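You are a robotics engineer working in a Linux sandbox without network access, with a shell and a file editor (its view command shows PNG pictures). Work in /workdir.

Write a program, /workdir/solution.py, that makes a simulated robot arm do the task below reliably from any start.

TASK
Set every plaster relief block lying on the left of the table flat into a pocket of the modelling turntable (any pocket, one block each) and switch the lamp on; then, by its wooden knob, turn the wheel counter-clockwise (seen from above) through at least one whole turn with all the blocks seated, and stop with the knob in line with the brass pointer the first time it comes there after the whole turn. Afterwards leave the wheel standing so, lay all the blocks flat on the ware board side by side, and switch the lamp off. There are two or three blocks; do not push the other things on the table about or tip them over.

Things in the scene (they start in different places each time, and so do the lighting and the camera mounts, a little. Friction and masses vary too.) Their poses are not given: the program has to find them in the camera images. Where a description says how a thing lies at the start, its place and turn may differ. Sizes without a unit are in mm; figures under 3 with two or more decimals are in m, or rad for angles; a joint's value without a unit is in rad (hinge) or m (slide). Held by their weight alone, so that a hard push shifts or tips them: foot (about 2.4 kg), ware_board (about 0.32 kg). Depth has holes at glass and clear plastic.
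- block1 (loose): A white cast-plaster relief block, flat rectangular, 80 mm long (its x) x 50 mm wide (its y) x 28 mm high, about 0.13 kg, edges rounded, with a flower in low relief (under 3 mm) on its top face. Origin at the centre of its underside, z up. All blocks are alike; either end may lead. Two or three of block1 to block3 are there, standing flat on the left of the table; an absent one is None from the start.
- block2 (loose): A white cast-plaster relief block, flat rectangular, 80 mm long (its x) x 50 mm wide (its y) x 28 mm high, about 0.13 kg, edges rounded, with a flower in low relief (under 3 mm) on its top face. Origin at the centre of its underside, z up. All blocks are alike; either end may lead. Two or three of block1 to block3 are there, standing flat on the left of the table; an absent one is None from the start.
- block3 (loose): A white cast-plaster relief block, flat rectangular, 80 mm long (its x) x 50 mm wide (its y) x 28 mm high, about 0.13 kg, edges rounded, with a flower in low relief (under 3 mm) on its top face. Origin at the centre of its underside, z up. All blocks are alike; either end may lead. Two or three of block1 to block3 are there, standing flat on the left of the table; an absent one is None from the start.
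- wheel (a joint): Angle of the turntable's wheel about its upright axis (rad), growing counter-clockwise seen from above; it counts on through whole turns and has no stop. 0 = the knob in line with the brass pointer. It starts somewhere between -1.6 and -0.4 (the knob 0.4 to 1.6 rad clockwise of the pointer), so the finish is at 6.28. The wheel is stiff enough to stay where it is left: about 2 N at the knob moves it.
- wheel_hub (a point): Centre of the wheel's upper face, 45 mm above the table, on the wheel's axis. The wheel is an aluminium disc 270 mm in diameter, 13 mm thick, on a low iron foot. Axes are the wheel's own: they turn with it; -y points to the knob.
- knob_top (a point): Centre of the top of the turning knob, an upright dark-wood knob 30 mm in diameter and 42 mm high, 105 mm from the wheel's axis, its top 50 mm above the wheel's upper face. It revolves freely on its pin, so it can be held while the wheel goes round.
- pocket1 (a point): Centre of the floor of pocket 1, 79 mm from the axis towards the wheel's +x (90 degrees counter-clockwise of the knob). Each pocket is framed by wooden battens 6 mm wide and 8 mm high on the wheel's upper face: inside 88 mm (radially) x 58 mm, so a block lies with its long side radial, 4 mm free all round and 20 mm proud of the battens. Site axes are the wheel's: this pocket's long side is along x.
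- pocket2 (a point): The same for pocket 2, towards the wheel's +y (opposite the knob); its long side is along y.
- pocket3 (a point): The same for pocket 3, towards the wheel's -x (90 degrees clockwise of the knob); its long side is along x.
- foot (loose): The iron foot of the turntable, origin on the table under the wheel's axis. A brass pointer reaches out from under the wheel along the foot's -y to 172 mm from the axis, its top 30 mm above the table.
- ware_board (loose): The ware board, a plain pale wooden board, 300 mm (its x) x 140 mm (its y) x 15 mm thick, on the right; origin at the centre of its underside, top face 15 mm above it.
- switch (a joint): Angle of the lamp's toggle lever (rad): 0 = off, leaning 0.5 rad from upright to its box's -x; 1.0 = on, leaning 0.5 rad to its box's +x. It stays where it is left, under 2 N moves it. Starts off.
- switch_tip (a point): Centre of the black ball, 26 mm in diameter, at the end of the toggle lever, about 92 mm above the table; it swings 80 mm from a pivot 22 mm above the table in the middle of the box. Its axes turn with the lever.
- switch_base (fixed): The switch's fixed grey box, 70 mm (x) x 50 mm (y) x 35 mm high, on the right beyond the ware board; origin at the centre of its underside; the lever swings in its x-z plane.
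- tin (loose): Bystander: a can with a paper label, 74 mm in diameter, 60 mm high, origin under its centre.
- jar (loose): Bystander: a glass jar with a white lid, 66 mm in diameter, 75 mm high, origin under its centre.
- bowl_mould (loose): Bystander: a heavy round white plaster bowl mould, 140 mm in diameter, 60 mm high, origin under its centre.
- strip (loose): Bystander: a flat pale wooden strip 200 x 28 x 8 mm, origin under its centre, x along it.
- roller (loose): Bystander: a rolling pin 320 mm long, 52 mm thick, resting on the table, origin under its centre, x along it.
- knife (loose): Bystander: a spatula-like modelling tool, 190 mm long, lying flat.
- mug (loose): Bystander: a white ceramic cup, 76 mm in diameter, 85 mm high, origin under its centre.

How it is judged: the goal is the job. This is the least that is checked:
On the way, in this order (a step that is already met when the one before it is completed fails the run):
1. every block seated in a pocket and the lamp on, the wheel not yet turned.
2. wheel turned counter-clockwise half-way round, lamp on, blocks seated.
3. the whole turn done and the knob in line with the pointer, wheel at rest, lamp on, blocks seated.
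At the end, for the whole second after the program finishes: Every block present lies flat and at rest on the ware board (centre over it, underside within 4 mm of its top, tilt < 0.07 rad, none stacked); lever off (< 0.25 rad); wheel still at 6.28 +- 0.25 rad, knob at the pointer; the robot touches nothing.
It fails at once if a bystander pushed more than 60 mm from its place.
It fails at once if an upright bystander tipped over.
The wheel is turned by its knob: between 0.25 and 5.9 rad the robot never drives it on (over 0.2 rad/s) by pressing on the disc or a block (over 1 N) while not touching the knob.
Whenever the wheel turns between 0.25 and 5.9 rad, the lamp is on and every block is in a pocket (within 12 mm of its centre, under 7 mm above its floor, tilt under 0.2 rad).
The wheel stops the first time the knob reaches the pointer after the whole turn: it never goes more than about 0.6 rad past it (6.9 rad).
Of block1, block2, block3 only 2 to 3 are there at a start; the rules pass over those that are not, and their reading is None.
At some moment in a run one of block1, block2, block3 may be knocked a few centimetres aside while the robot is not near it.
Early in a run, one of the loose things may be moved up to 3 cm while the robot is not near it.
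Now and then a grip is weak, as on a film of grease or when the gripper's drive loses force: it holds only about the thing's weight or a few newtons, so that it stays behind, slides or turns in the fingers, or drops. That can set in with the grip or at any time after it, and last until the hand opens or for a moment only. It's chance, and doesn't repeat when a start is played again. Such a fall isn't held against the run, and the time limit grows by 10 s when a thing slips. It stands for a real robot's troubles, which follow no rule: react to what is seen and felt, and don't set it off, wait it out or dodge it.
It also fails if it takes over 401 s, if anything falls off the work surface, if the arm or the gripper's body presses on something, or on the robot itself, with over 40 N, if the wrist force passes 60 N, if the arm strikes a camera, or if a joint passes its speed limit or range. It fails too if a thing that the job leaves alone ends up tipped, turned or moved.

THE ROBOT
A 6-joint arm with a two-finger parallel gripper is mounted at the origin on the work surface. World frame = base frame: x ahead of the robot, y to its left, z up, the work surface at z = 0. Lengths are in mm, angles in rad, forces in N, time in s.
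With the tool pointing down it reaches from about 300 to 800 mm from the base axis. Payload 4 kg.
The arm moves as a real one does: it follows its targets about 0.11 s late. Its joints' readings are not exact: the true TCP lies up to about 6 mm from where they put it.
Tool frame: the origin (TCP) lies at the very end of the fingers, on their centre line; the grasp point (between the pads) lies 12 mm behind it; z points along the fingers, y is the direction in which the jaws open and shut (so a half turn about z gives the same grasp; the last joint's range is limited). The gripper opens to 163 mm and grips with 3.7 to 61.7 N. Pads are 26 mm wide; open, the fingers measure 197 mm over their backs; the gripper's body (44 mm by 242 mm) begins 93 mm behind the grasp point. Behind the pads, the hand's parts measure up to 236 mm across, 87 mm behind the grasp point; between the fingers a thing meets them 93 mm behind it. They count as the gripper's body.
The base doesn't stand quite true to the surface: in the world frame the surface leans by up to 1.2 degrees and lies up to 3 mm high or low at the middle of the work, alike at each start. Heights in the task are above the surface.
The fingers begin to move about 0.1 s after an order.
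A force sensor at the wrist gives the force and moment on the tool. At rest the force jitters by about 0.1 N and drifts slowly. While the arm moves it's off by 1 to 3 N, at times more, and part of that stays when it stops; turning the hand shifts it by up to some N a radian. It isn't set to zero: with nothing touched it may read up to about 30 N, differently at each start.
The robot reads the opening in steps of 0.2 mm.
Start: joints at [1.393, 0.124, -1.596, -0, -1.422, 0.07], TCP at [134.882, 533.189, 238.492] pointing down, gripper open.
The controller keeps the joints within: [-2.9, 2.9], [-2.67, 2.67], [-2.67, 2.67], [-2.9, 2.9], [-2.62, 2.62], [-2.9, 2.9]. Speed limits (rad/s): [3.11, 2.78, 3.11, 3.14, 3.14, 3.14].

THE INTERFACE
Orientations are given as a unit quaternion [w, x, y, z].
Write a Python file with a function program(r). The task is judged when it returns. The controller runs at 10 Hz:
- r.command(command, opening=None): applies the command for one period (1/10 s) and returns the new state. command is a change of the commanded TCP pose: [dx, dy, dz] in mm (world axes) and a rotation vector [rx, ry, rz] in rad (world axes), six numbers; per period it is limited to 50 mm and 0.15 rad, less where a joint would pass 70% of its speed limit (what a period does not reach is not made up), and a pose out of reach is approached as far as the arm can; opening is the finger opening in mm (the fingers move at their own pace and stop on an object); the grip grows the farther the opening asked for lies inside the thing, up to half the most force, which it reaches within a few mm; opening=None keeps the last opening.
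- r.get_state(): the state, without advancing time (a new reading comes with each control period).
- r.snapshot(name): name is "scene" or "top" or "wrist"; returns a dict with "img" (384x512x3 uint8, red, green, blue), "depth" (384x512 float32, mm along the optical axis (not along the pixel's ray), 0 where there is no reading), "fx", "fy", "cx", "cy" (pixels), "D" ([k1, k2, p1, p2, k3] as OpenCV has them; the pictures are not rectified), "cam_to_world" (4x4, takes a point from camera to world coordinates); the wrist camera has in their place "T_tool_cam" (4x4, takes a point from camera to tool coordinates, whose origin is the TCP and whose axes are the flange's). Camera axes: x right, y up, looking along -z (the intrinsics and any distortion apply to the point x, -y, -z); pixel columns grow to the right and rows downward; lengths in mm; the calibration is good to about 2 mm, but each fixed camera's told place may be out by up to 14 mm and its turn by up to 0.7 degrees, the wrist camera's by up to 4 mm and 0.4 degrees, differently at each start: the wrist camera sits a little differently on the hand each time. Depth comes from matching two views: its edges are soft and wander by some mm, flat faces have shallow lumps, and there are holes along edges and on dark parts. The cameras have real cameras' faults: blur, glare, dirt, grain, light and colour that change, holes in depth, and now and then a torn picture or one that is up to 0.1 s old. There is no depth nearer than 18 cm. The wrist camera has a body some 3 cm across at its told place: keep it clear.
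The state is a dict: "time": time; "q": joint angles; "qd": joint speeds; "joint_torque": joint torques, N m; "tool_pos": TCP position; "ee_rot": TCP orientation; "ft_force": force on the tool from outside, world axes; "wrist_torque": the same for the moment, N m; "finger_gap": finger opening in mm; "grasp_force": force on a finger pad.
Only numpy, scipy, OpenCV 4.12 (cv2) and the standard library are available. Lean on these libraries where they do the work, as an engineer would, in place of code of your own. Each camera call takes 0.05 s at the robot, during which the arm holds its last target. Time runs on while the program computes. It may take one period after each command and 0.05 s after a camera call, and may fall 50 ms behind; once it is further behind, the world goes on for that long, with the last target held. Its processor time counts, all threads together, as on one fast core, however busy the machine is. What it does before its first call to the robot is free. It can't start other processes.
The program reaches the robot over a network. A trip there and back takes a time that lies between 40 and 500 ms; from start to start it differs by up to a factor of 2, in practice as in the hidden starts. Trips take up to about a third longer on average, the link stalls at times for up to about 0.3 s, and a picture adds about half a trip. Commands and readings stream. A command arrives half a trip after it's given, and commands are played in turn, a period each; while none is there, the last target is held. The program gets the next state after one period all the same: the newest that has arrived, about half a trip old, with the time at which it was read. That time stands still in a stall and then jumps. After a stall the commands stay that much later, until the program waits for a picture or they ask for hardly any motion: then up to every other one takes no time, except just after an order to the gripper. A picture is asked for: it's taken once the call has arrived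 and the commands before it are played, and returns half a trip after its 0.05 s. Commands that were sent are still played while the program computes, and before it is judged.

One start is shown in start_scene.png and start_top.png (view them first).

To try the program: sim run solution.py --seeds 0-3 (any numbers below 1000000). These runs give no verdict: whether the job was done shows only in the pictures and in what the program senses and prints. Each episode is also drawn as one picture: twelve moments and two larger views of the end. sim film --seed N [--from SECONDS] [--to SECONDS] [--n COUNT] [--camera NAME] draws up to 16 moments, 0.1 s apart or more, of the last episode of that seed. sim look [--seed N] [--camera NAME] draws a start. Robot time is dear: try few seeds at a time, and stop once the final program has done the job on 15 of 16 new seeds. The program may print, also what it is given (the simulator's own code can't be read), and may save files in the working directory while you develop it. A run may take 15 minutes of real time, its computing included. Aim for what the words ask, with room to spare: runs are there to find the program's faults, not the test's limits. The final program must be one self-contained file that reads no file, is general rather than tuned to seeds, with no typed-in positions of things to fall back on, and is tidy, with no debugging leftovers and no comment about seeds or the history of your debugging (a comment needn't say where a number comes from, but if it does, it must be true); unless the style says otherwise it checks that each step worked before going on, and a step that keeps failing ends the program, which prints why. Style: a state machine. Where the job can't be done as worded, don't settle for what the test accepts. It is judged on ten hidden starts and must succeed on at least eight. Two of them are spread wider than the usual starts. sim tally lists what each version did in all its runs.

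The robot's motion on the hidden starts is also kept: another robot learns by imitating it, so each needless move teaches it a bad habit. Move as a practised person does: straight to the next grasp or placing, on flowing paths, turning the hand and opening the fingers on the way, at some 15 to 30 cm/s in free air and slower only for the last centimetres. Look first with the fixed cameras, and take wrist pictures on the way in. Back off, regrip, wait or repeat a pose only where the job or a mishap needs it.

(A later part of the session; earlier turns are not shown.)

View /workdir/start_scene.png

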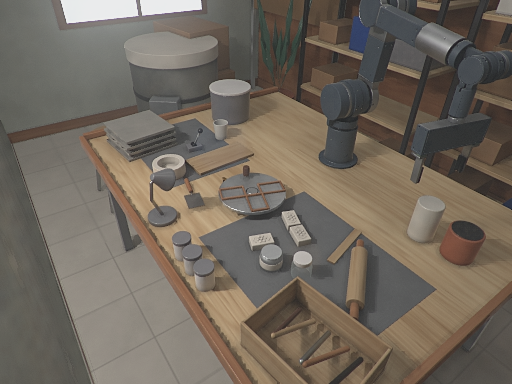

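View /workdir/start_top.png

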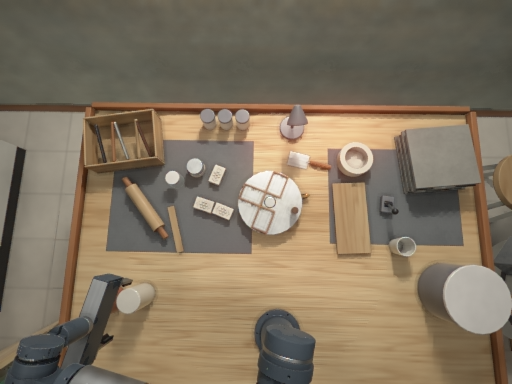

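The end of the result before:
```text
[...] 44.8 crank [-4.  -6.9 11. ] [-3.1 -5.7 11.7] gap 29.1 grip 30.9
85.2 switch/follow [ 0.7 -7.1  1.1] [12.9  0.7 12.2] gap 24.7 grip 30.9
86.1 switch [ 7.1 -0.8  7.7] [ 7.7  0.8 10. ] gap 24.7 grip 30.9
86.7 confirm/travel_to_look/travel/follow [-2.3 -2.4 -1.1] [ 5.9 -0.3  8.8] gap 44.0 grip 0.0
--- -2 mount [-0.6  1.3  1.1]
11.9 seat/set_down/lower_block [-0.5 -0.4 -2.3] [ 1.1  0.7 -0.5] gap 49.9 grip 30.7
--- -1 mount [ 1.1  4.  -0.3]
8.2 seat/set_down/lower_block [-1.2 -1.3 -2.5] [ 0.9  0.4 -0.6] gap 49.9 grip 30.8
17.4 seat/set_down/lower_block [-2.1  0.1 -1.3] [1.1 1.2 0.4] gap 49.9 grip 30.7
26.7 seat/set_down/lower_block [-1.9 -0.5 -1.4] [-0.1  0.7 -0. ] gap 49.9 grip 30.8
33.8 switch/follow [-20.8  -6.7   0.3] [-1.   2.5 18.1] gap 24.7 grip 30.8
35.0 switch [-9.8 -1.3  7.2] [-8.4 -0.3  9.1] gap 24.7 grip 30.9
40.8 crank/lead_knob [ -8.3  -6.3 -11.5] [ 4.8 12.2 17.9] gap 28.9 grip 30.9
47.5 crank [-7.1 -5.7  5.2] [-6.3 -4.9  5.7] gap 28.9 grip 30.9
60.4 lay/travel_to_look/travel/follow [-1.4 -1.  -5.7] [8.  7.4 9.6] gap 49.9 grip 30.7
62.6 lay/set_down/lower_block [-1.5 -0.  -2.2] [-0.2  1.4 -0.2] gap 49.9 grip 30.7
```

```bash
cd /workdir; wc -l solution.py; sim film --seed 2 --from 44 --to 52.1 --n 12 --camera wrist; cat > dev/a.py <<'E'
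from lib import *
log,pics=load()
print([(i,p['name'],p['tag'],round(p['state']['time'])) for i,p in enumerate(pics)])
sheet(pics[10:18])
E
python3 dev/a.py; python3 dev/t.py -1 lay/travel 60 61.5;python3 dev/t.py -1 crank 40 48;
```

View /workdir/dev/m.png

```text
1182 solution.py
picture: /workdir/pics/part_0_2.png
[(0, 'wrist', 'program', 0), (1, 'top', 'run', 1), (2, 'wrist', 'pick', 4), (3, 'wrist', 'seat', 8), (4, 'wrist', 'pick', 12), (5, 'wrist', 'seat', 17), (6, 'wrist', 'pick', 22), (7, 'wrist', 'seat', 27), (8, 'wrist', 'switch', 32), (9, 'top', 'switch', 32), (10, 'wrist', 'crank', 39), (11, 'wrist', 'pick', 50), (12, 'wrist', 'search', 51), (13, 'top', 'run', 54), (14, 'wrist', 'search', 57), (15, 'wrist', 'pick', 59), (16, 'wrist', 'lay', 63), (17, 'wrist', 'pick', 67)]
60.42 travel_to_look/travel/follow [ 513.7 -243.9   58.7] [ 516.4 -242.6   58.5] [-0.6  1.  -0.5] 49.9 30.7
60.52 travel_to_look/travel/follow [ 508.5 -246.1   59.5] [ 516.4 -242.6   58.5] [-0.6  0.8 -0.3] 49.9 30.7
60.59 travel_to_look/travel/follow [ 499.8 -249.8   60.8] [ 516.4 -242.6   58.5] [-0.6  1.  -0.2] 49.9 30.7
60.72 travel_to_look/travel/follow [ 487.6 -255.    62.8] [ 516.  -242.9   58.4] [2.6 3.6 9.6] 49.9 30.7
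60.82 travel_to_look/travel/follow [ 472.  -261.6   65.2] [ 512.3 -244.3   58.5] [1.1 1.1 5.7] 49.9 30.7
60.92 travel_to_look/travel/follow [ 453.6 -269.4   68.1] [ 506.  -246.8   59. ] [ 8.   7.4 -2.4] 49.9 30.7
61.02 travel_to_look/travel/follow [ 433.9 -277.8   71.2] [ 495.3 -251.3   60.1] [ 7.6  3.4 -4.8] 49.9 30.7
61.12 travel_to_look/travel/follow [ 414.  -286.2   74.3] [ 479.6 -257.8   62.3] [ 6.3  4.  -5.7] 49.9 30.6
61.22 travel_to_look/travel/follow [ 394.1 -294.7   77.4] [ 463.6 -264.5   64.7] [ 3.4  4.8 -5.3] 49.9 30.7
61.29 travel_to_look/travel/follow [ 374.4 -303.    80.5] [ 449.4 -270.6   67.1] [ 0.   0.5 -1.1] 49.9 30.7
61.42 travel_to_look/travel/follow [ 356.  -310.8   83.4] [ 424.5 -281.5   71.2] [-0.8  2.5 -1.7] 49.9 30.7
40.03 crank/descend/follow [566.2 -89.3  79.3] [566.7 -89.3 105.7] [ 0.6 -1.4 -1.4] 49.9 0.0
40.12 crank/descend/follow [566.2 -89.3  76.4] [566.3 -89.4  95.9] [-1.6  0.3 -0.4] 49.9 0.0
40.23 crank/descend/follow [566.1 -89.3  74.5] [566.4 -89.4  88.7] [-0.4  1.6  0.2] 49.9 0.0
40.33 crank/descend/follow [566.1 -89.3  74. ] [566.6 -89.5  84.9] [-0.3  0.4 -0. ] 49.9 0.0
40.42 crank/grip/hold [566.1 -89.3  74. ] [566.8 -89.5  81.7] [-0.1 -0.1  0.5] 49.9 0.0
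40.53 crank/grip/hold [566.1 -89.3  74. ] [566.6 -89.4  78.2] [-0.8  0.1 -0.3] 49.9 0.0
40.62 crank/grip/hold [566.1 -89.3  74. ] [566.3 -89.4  75.8] [-0.5 -0.2 -0.4] 49.9 0.0
40.73 crank/grip/hold [566.1 -89.3  74. ] [566.1 -89.4  74.5] [-0.7 -0.2 -0.2] 49.9 0.0
40.83 crank/lead_knob [569.  -90.6  74. ] [566.2 -89.5  74.4] [-0.5  0.1  0.3] 43.2 0.0
40.92 crank/lead_knob [574.  -92.6  74. ] [566.2 -89.5  74.4] [-0.7  3.8  1. ] 30.4 2.0
41.01 crank/lead_knob [582.1 -95.2  73.9] [566.4 -89.5  74.4] [-0.   5.5  1.5] 28.9 30.9
41.13 crank/lead_knob [592.8 -97.5  73.9] [566.4 -89.5  74.4] [-0.2  5.5  3.3] 28.9 30.9
41.19 crank/lead_knob [604.6 -98.8  73.8] [566.6 -89.5  74.2] [-2.3  3.8 16.5] 28.9 30.9
41.30 crank/lead_knob [616.4 -98.8  73.9] [569.9 -90.8  74.3] [-3.9 -1.2 11.9] 28.9 30.9
41.43 crank/lead_knob [628.2 -97.5  73.9] [578.5 -94.   74.3] [-5.5 -2.7 13.2] 28.9 30.9
41.46 crank/lead_knob [639.8 -94.9  74. ] [580.8 -94.7  74.3] [-5.3 -3.6 14.3] 28.9 30.9
41.61 crank/lead_knob [650.9 -91.   74. ] [597.3 -98.3  74.3] [-3.9 -4.  13.4] 28.9 30.9
41.72 crank/lead_knob [661.6 -85.9  74. ] [610.5 -99.4  74.3] [-4.1  8.6 14.2] 28.9 30.9
41.83 crank/lead_knob [671.6 -79.4  74. ] [622.8 -98.9  74.3] [-4.7 12.2 16. ] 28.9 30.9
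41.92 crank/lead_knob [680.8 -71.8  74.1] [634.1 -97.   74.3] [-6.1 11.6 17.9] 28.9 30.9
42.02 crank/lead_knob [689.  -63.2  74.1] [644.3 -94.2  74.3] [-7.6  9.5 16.7] 28.9 30.9
42.12 crank/lead_knob [696.3 -53.7  74.2] [656.  -89.5  74.2] [-8.3  7.1 16.9] 28.9 30.9
42.22 crank/lead_knob [702.4 -43.5  74.2] [665.4 -84.5  74.2] [-8.   5.1 16.7] 28.9 30.9
42.33 crank/lead_knob [707.4 -32.7  74.3] [676.7 -76.6  74.2] [-4.8  2.6 14.9] 28.9 30.9
42.39 crank/lead_knob [711.1 -21.5  74.3] [681.9 -72.1  74.2] [-6.1  0.9 13.3] 28.9 30.9
42.51 crank/lead_knob [713.6  -9.9  74.3] [691.4 -62.2  74.1] [-2.9 -1.4 12.4] 28.9 30.9
42.63 crank/lead_knob [714.8   1.8  74.4] [700.1 -50.3  74. ] [-2.1 -3.4 10. ] 28.9 30.9
42.71 crank/lead_knob [714.7  13.6  74.3] [704.5 -42.6  73.9] [-0.8 -2.8  9.6] 28.9 30.9
42.83 crank/lead_knob [713.2  25.4  74.4] [710.  -29.9  73.8] [ 1.7 -3.7  6.2] 28.9 30.9
42.91 crank/lead_knob [710.4  36.9  74.3] [712.8 -20.5  73.7] [ 2.5 -4.1  4.7] 28.9 30.9
43.02 crank/lead_knob [706.4  48.   74.3] [715.3  -6.8  73.6] [ 4.8 -4.7  2.6] 28.9 30.9
43.12 crank/lead_knob [701.2  58.5  74.3] [716.    5.2  73.5] [ 3.9 -2.1  1. ] 28.9 30.9
43.23 crank/lead_knob [694.8  68.5  74.2] [715.3  17.1  73.4] [ 0.2 -2.6  0.7] 28.9 30.9
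43.33 crank/lead_knob [687.3  77.6  74.2] [713.1  29.2  73.2] [ 4.7 -1.9  1. ] 28.9 30.9
43.43 crank/lead_knob [678.8  85.8  74.2] [708.   42.3  73.1] [ 3.5 -1.9  0.2] 28.9 30.9
43.52 crank/lead_knob [669.4  93.1  74.2] [703.4  52.4  73. ] [ 2.3  0.5 -1.1] 28.9 30.9
43.62 crank/lead_knob [659.3  99.2  74.2] [697.3  62.6  72.9] [ 4.7 -1.  -1.7] 28.9 30.8
43.73 crank/lead_knob [648.6 104.1  74.3] [689.4  72.7  72.9] [ 1.5 -1.5 -4.1] 28.9 30.9
43.83 crank/lead_knob [637.3 107.8  74.3] [679.8  82.5  72.8] [ 1.2 -0.3 -8.9] 28.9 30.8
43.92 crank/lead_knob [625.7 110.2  74.3] [671.2  90.   72.8] [-0.3 -0.5 -9.8] 28.9 30.8
44.02 crank/lead_knob [614.  111.2  74.3] [661.3  96.8  72.7] [ 1.3  1.3 -9.9] 28.9 30.8
44.12 crank/lead_knob [602.1 111.   74.2] [650.9 102.4  72.8] [  1.5   1.6 -10.9] 28.9 30.8
44.22 crank/lead_knob [590.4 109.4  74.2] [641.  106.6  73. ] [  1.3   2.  -10.1] 28.9 30.8
44.30 crank/lead_knob [578.9 106.5  74.3] [631.6 109.4  73.2] [ 1.   4.4 -9.9] 28.9 30.8
44.42 crank/lead_knob [567.9 102.3  74.3] [617.  111.8  73.3] [  1.2   4.2 -10.2] 28.9 30.8
44.52 crank/lead_knob [557.3  96.9  74.3] [606.1 112.2  73.4] [ 1.2  5.  -9.5] 28.9 30.8
44.62 crank/lead_knob [547.5  90.4  74.3] [594.3 111.2  73.4] [ 1.7  5.6 -9.1] 28.9 30.8
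44.73 crank/lead_knob [538.4  82.8  74.4] [581.6 108.7  73.4] [  0.1   5.2 -10.7] 28.9 30.8
44.82 crank/lead_knob [530.2  74.3  74.4] [571.1 105.9  73.4] [ 1.4  4.  -9.8] 28.9 30.8
44.89 crank/lead_knob [523.1  64.8  74.4] [562.7 103.7  73.5] [  0.3   5.1 -10.1] 28.9 30.8
45.03 crank/lead_knob [517.1  54.6  74.5] [548.   96.3  73.6] [  0.3   5.2 -11.5] 28.9 30.8
45.12 crank/lead_knob [512.3  43.8  74.5] [540.1  90.4  73.6] [-1.4  6.2 -9.6] 28.9 30.8
45.21 crank/lead_knob [508.7  32.6  74.5] [532.1  82.9  73.6] [ -1.5   5.2 -10.1] 28.9 30.8
45.33 crank/lead_knob [506.4  20.9  74.5] [523.2  72.4  73.7] [ -1.4   5.4 -10.7] 28.9 30.8
45.42 crank/lead_knob [505.4   9.1  74.5] [516.7  62.6  73.7] [-2.1  4.7 -8.9] 28.9 30.8
45.51 crank/lead_knob [505.8  -2.7  74.5] [512.2  53.8  73.7] [-2.3  4.7 -9.6] 28.9 30.8
45.62 crank/lead_knob [507.5 -14.4  74.5] [507.6  42.   73.8] [-0.8  4.5 -9.1] 28.9 30.8
45.67 crank/lead_knob [510.5 -25.9  74.5] [506.   36.3  73.8] [ -2.1   4.2 -10.1] 28.9 30.8
45.82 crank/lead_knob [514.8 -36.9  74.5] [503.1  19.   73.8] [-2.1  5.  -9.9] 28.9 30.8
45.92 crank/lead_knob [520.4 -47.4  74.4] [502.9   6.3  73.8] [-1.4  5.  -9.9] 28.9 30.8
46.03 crank/lead_knob [527.1 -57.2  74.4] [502.9  -6.4  73.6] [-2.8  5.9 -4.4] 28.9 30.9
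46.13 crank/lead_knob [534.8 -66.2  74.4] [505.3 -17.7  73.7] [-1.7  6.7 -7.6] 28.9 30.8
46.18 crank/lead_knob [543.5 -74.2  74.3] [507.4 -23.2  73.8] [-2.9  6.  -6.9] 28.9 30.9
46.33 crank/lead_knob [553.1 -81.2  74.2] [515.4 -38.3  73.9] [-3.7  6.8 -4.1] 28.9 30.9
46.43 crank/lead_knob [563.4 -87.1  74.2] [522.2 -49.   74. ] [-4.7  7.7 -2.1] 28.9 30.9
46.53 crank/lead_knob [574.3 -91.8  74.1] [529.8 -58.1  74.1] [-4.   7.  -0.2] 28.9 30.9
46.62 crank/lead_knob [585.6 -95.2  74. ] [536.8 -65.   74.1] [-4.2  6.   0.2] 28.9 30.9
46.71 crank/lead_knob [596.9 -97.3  74. ] [545.4 -71.9  74.2] [-2.8  6.  -1. ] 28.9 30.9
46.81 crank/lead_knob [606.7 -98.1  73.9] [555.4 -78.2  74.3] [-3.3  7.7  0.7] 28.9 30.9
46.93 crank/lead_knob [613.5 -98.   73.9] [569.  -84.3  74.3] [-3.6 11.3  1.9] 28.9 30.9
47.01 crank/lead_knob [618.1 -97.7  73.8] [577.7 -87.2  74.4] [-2.4 10.3  1.4] 28.9 30.8
47.13 crank/lead_knob [621.7 -97.2  73.8] [591.8 -91.1  74.4] [-4.  -1.2  2.3] 28.9 30.9
47.22 crank/lead_knob [624.8 -96.8  73.8] [600.  -93.8  74.4] [-7.3 -6.1  6.7] 28.9 30.9
47.31 crank/lead_knob [626.7 -96.6  73.8] [607.9 -94.9  74.4] [-5.9 -5.2  7.2] 28.9 30.9
47.42 crank/lead_knob [627.3 -96.6  73.9] [614.4 -95.5  74.4] [-6.2 -6.3  6.9] 28.9 30.9
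47.52 crank/release/hold [627.3 -96.6  73.9] [617.9 -95.8  74.4] [-6.3 -5.3  5.7] 28.9 30.9
47.61 crank/release/hold [627.3 -96.6  73.9] [620.4 -96.   74.5] [-6.9 -5.7  5.2] 28.9 30.9
47.73 crank/release/hold [627.3 -96.6  73.9] [623.2 -96.3  74.4] [-7.1 -4.9  5.4] 28.9 30.9
```

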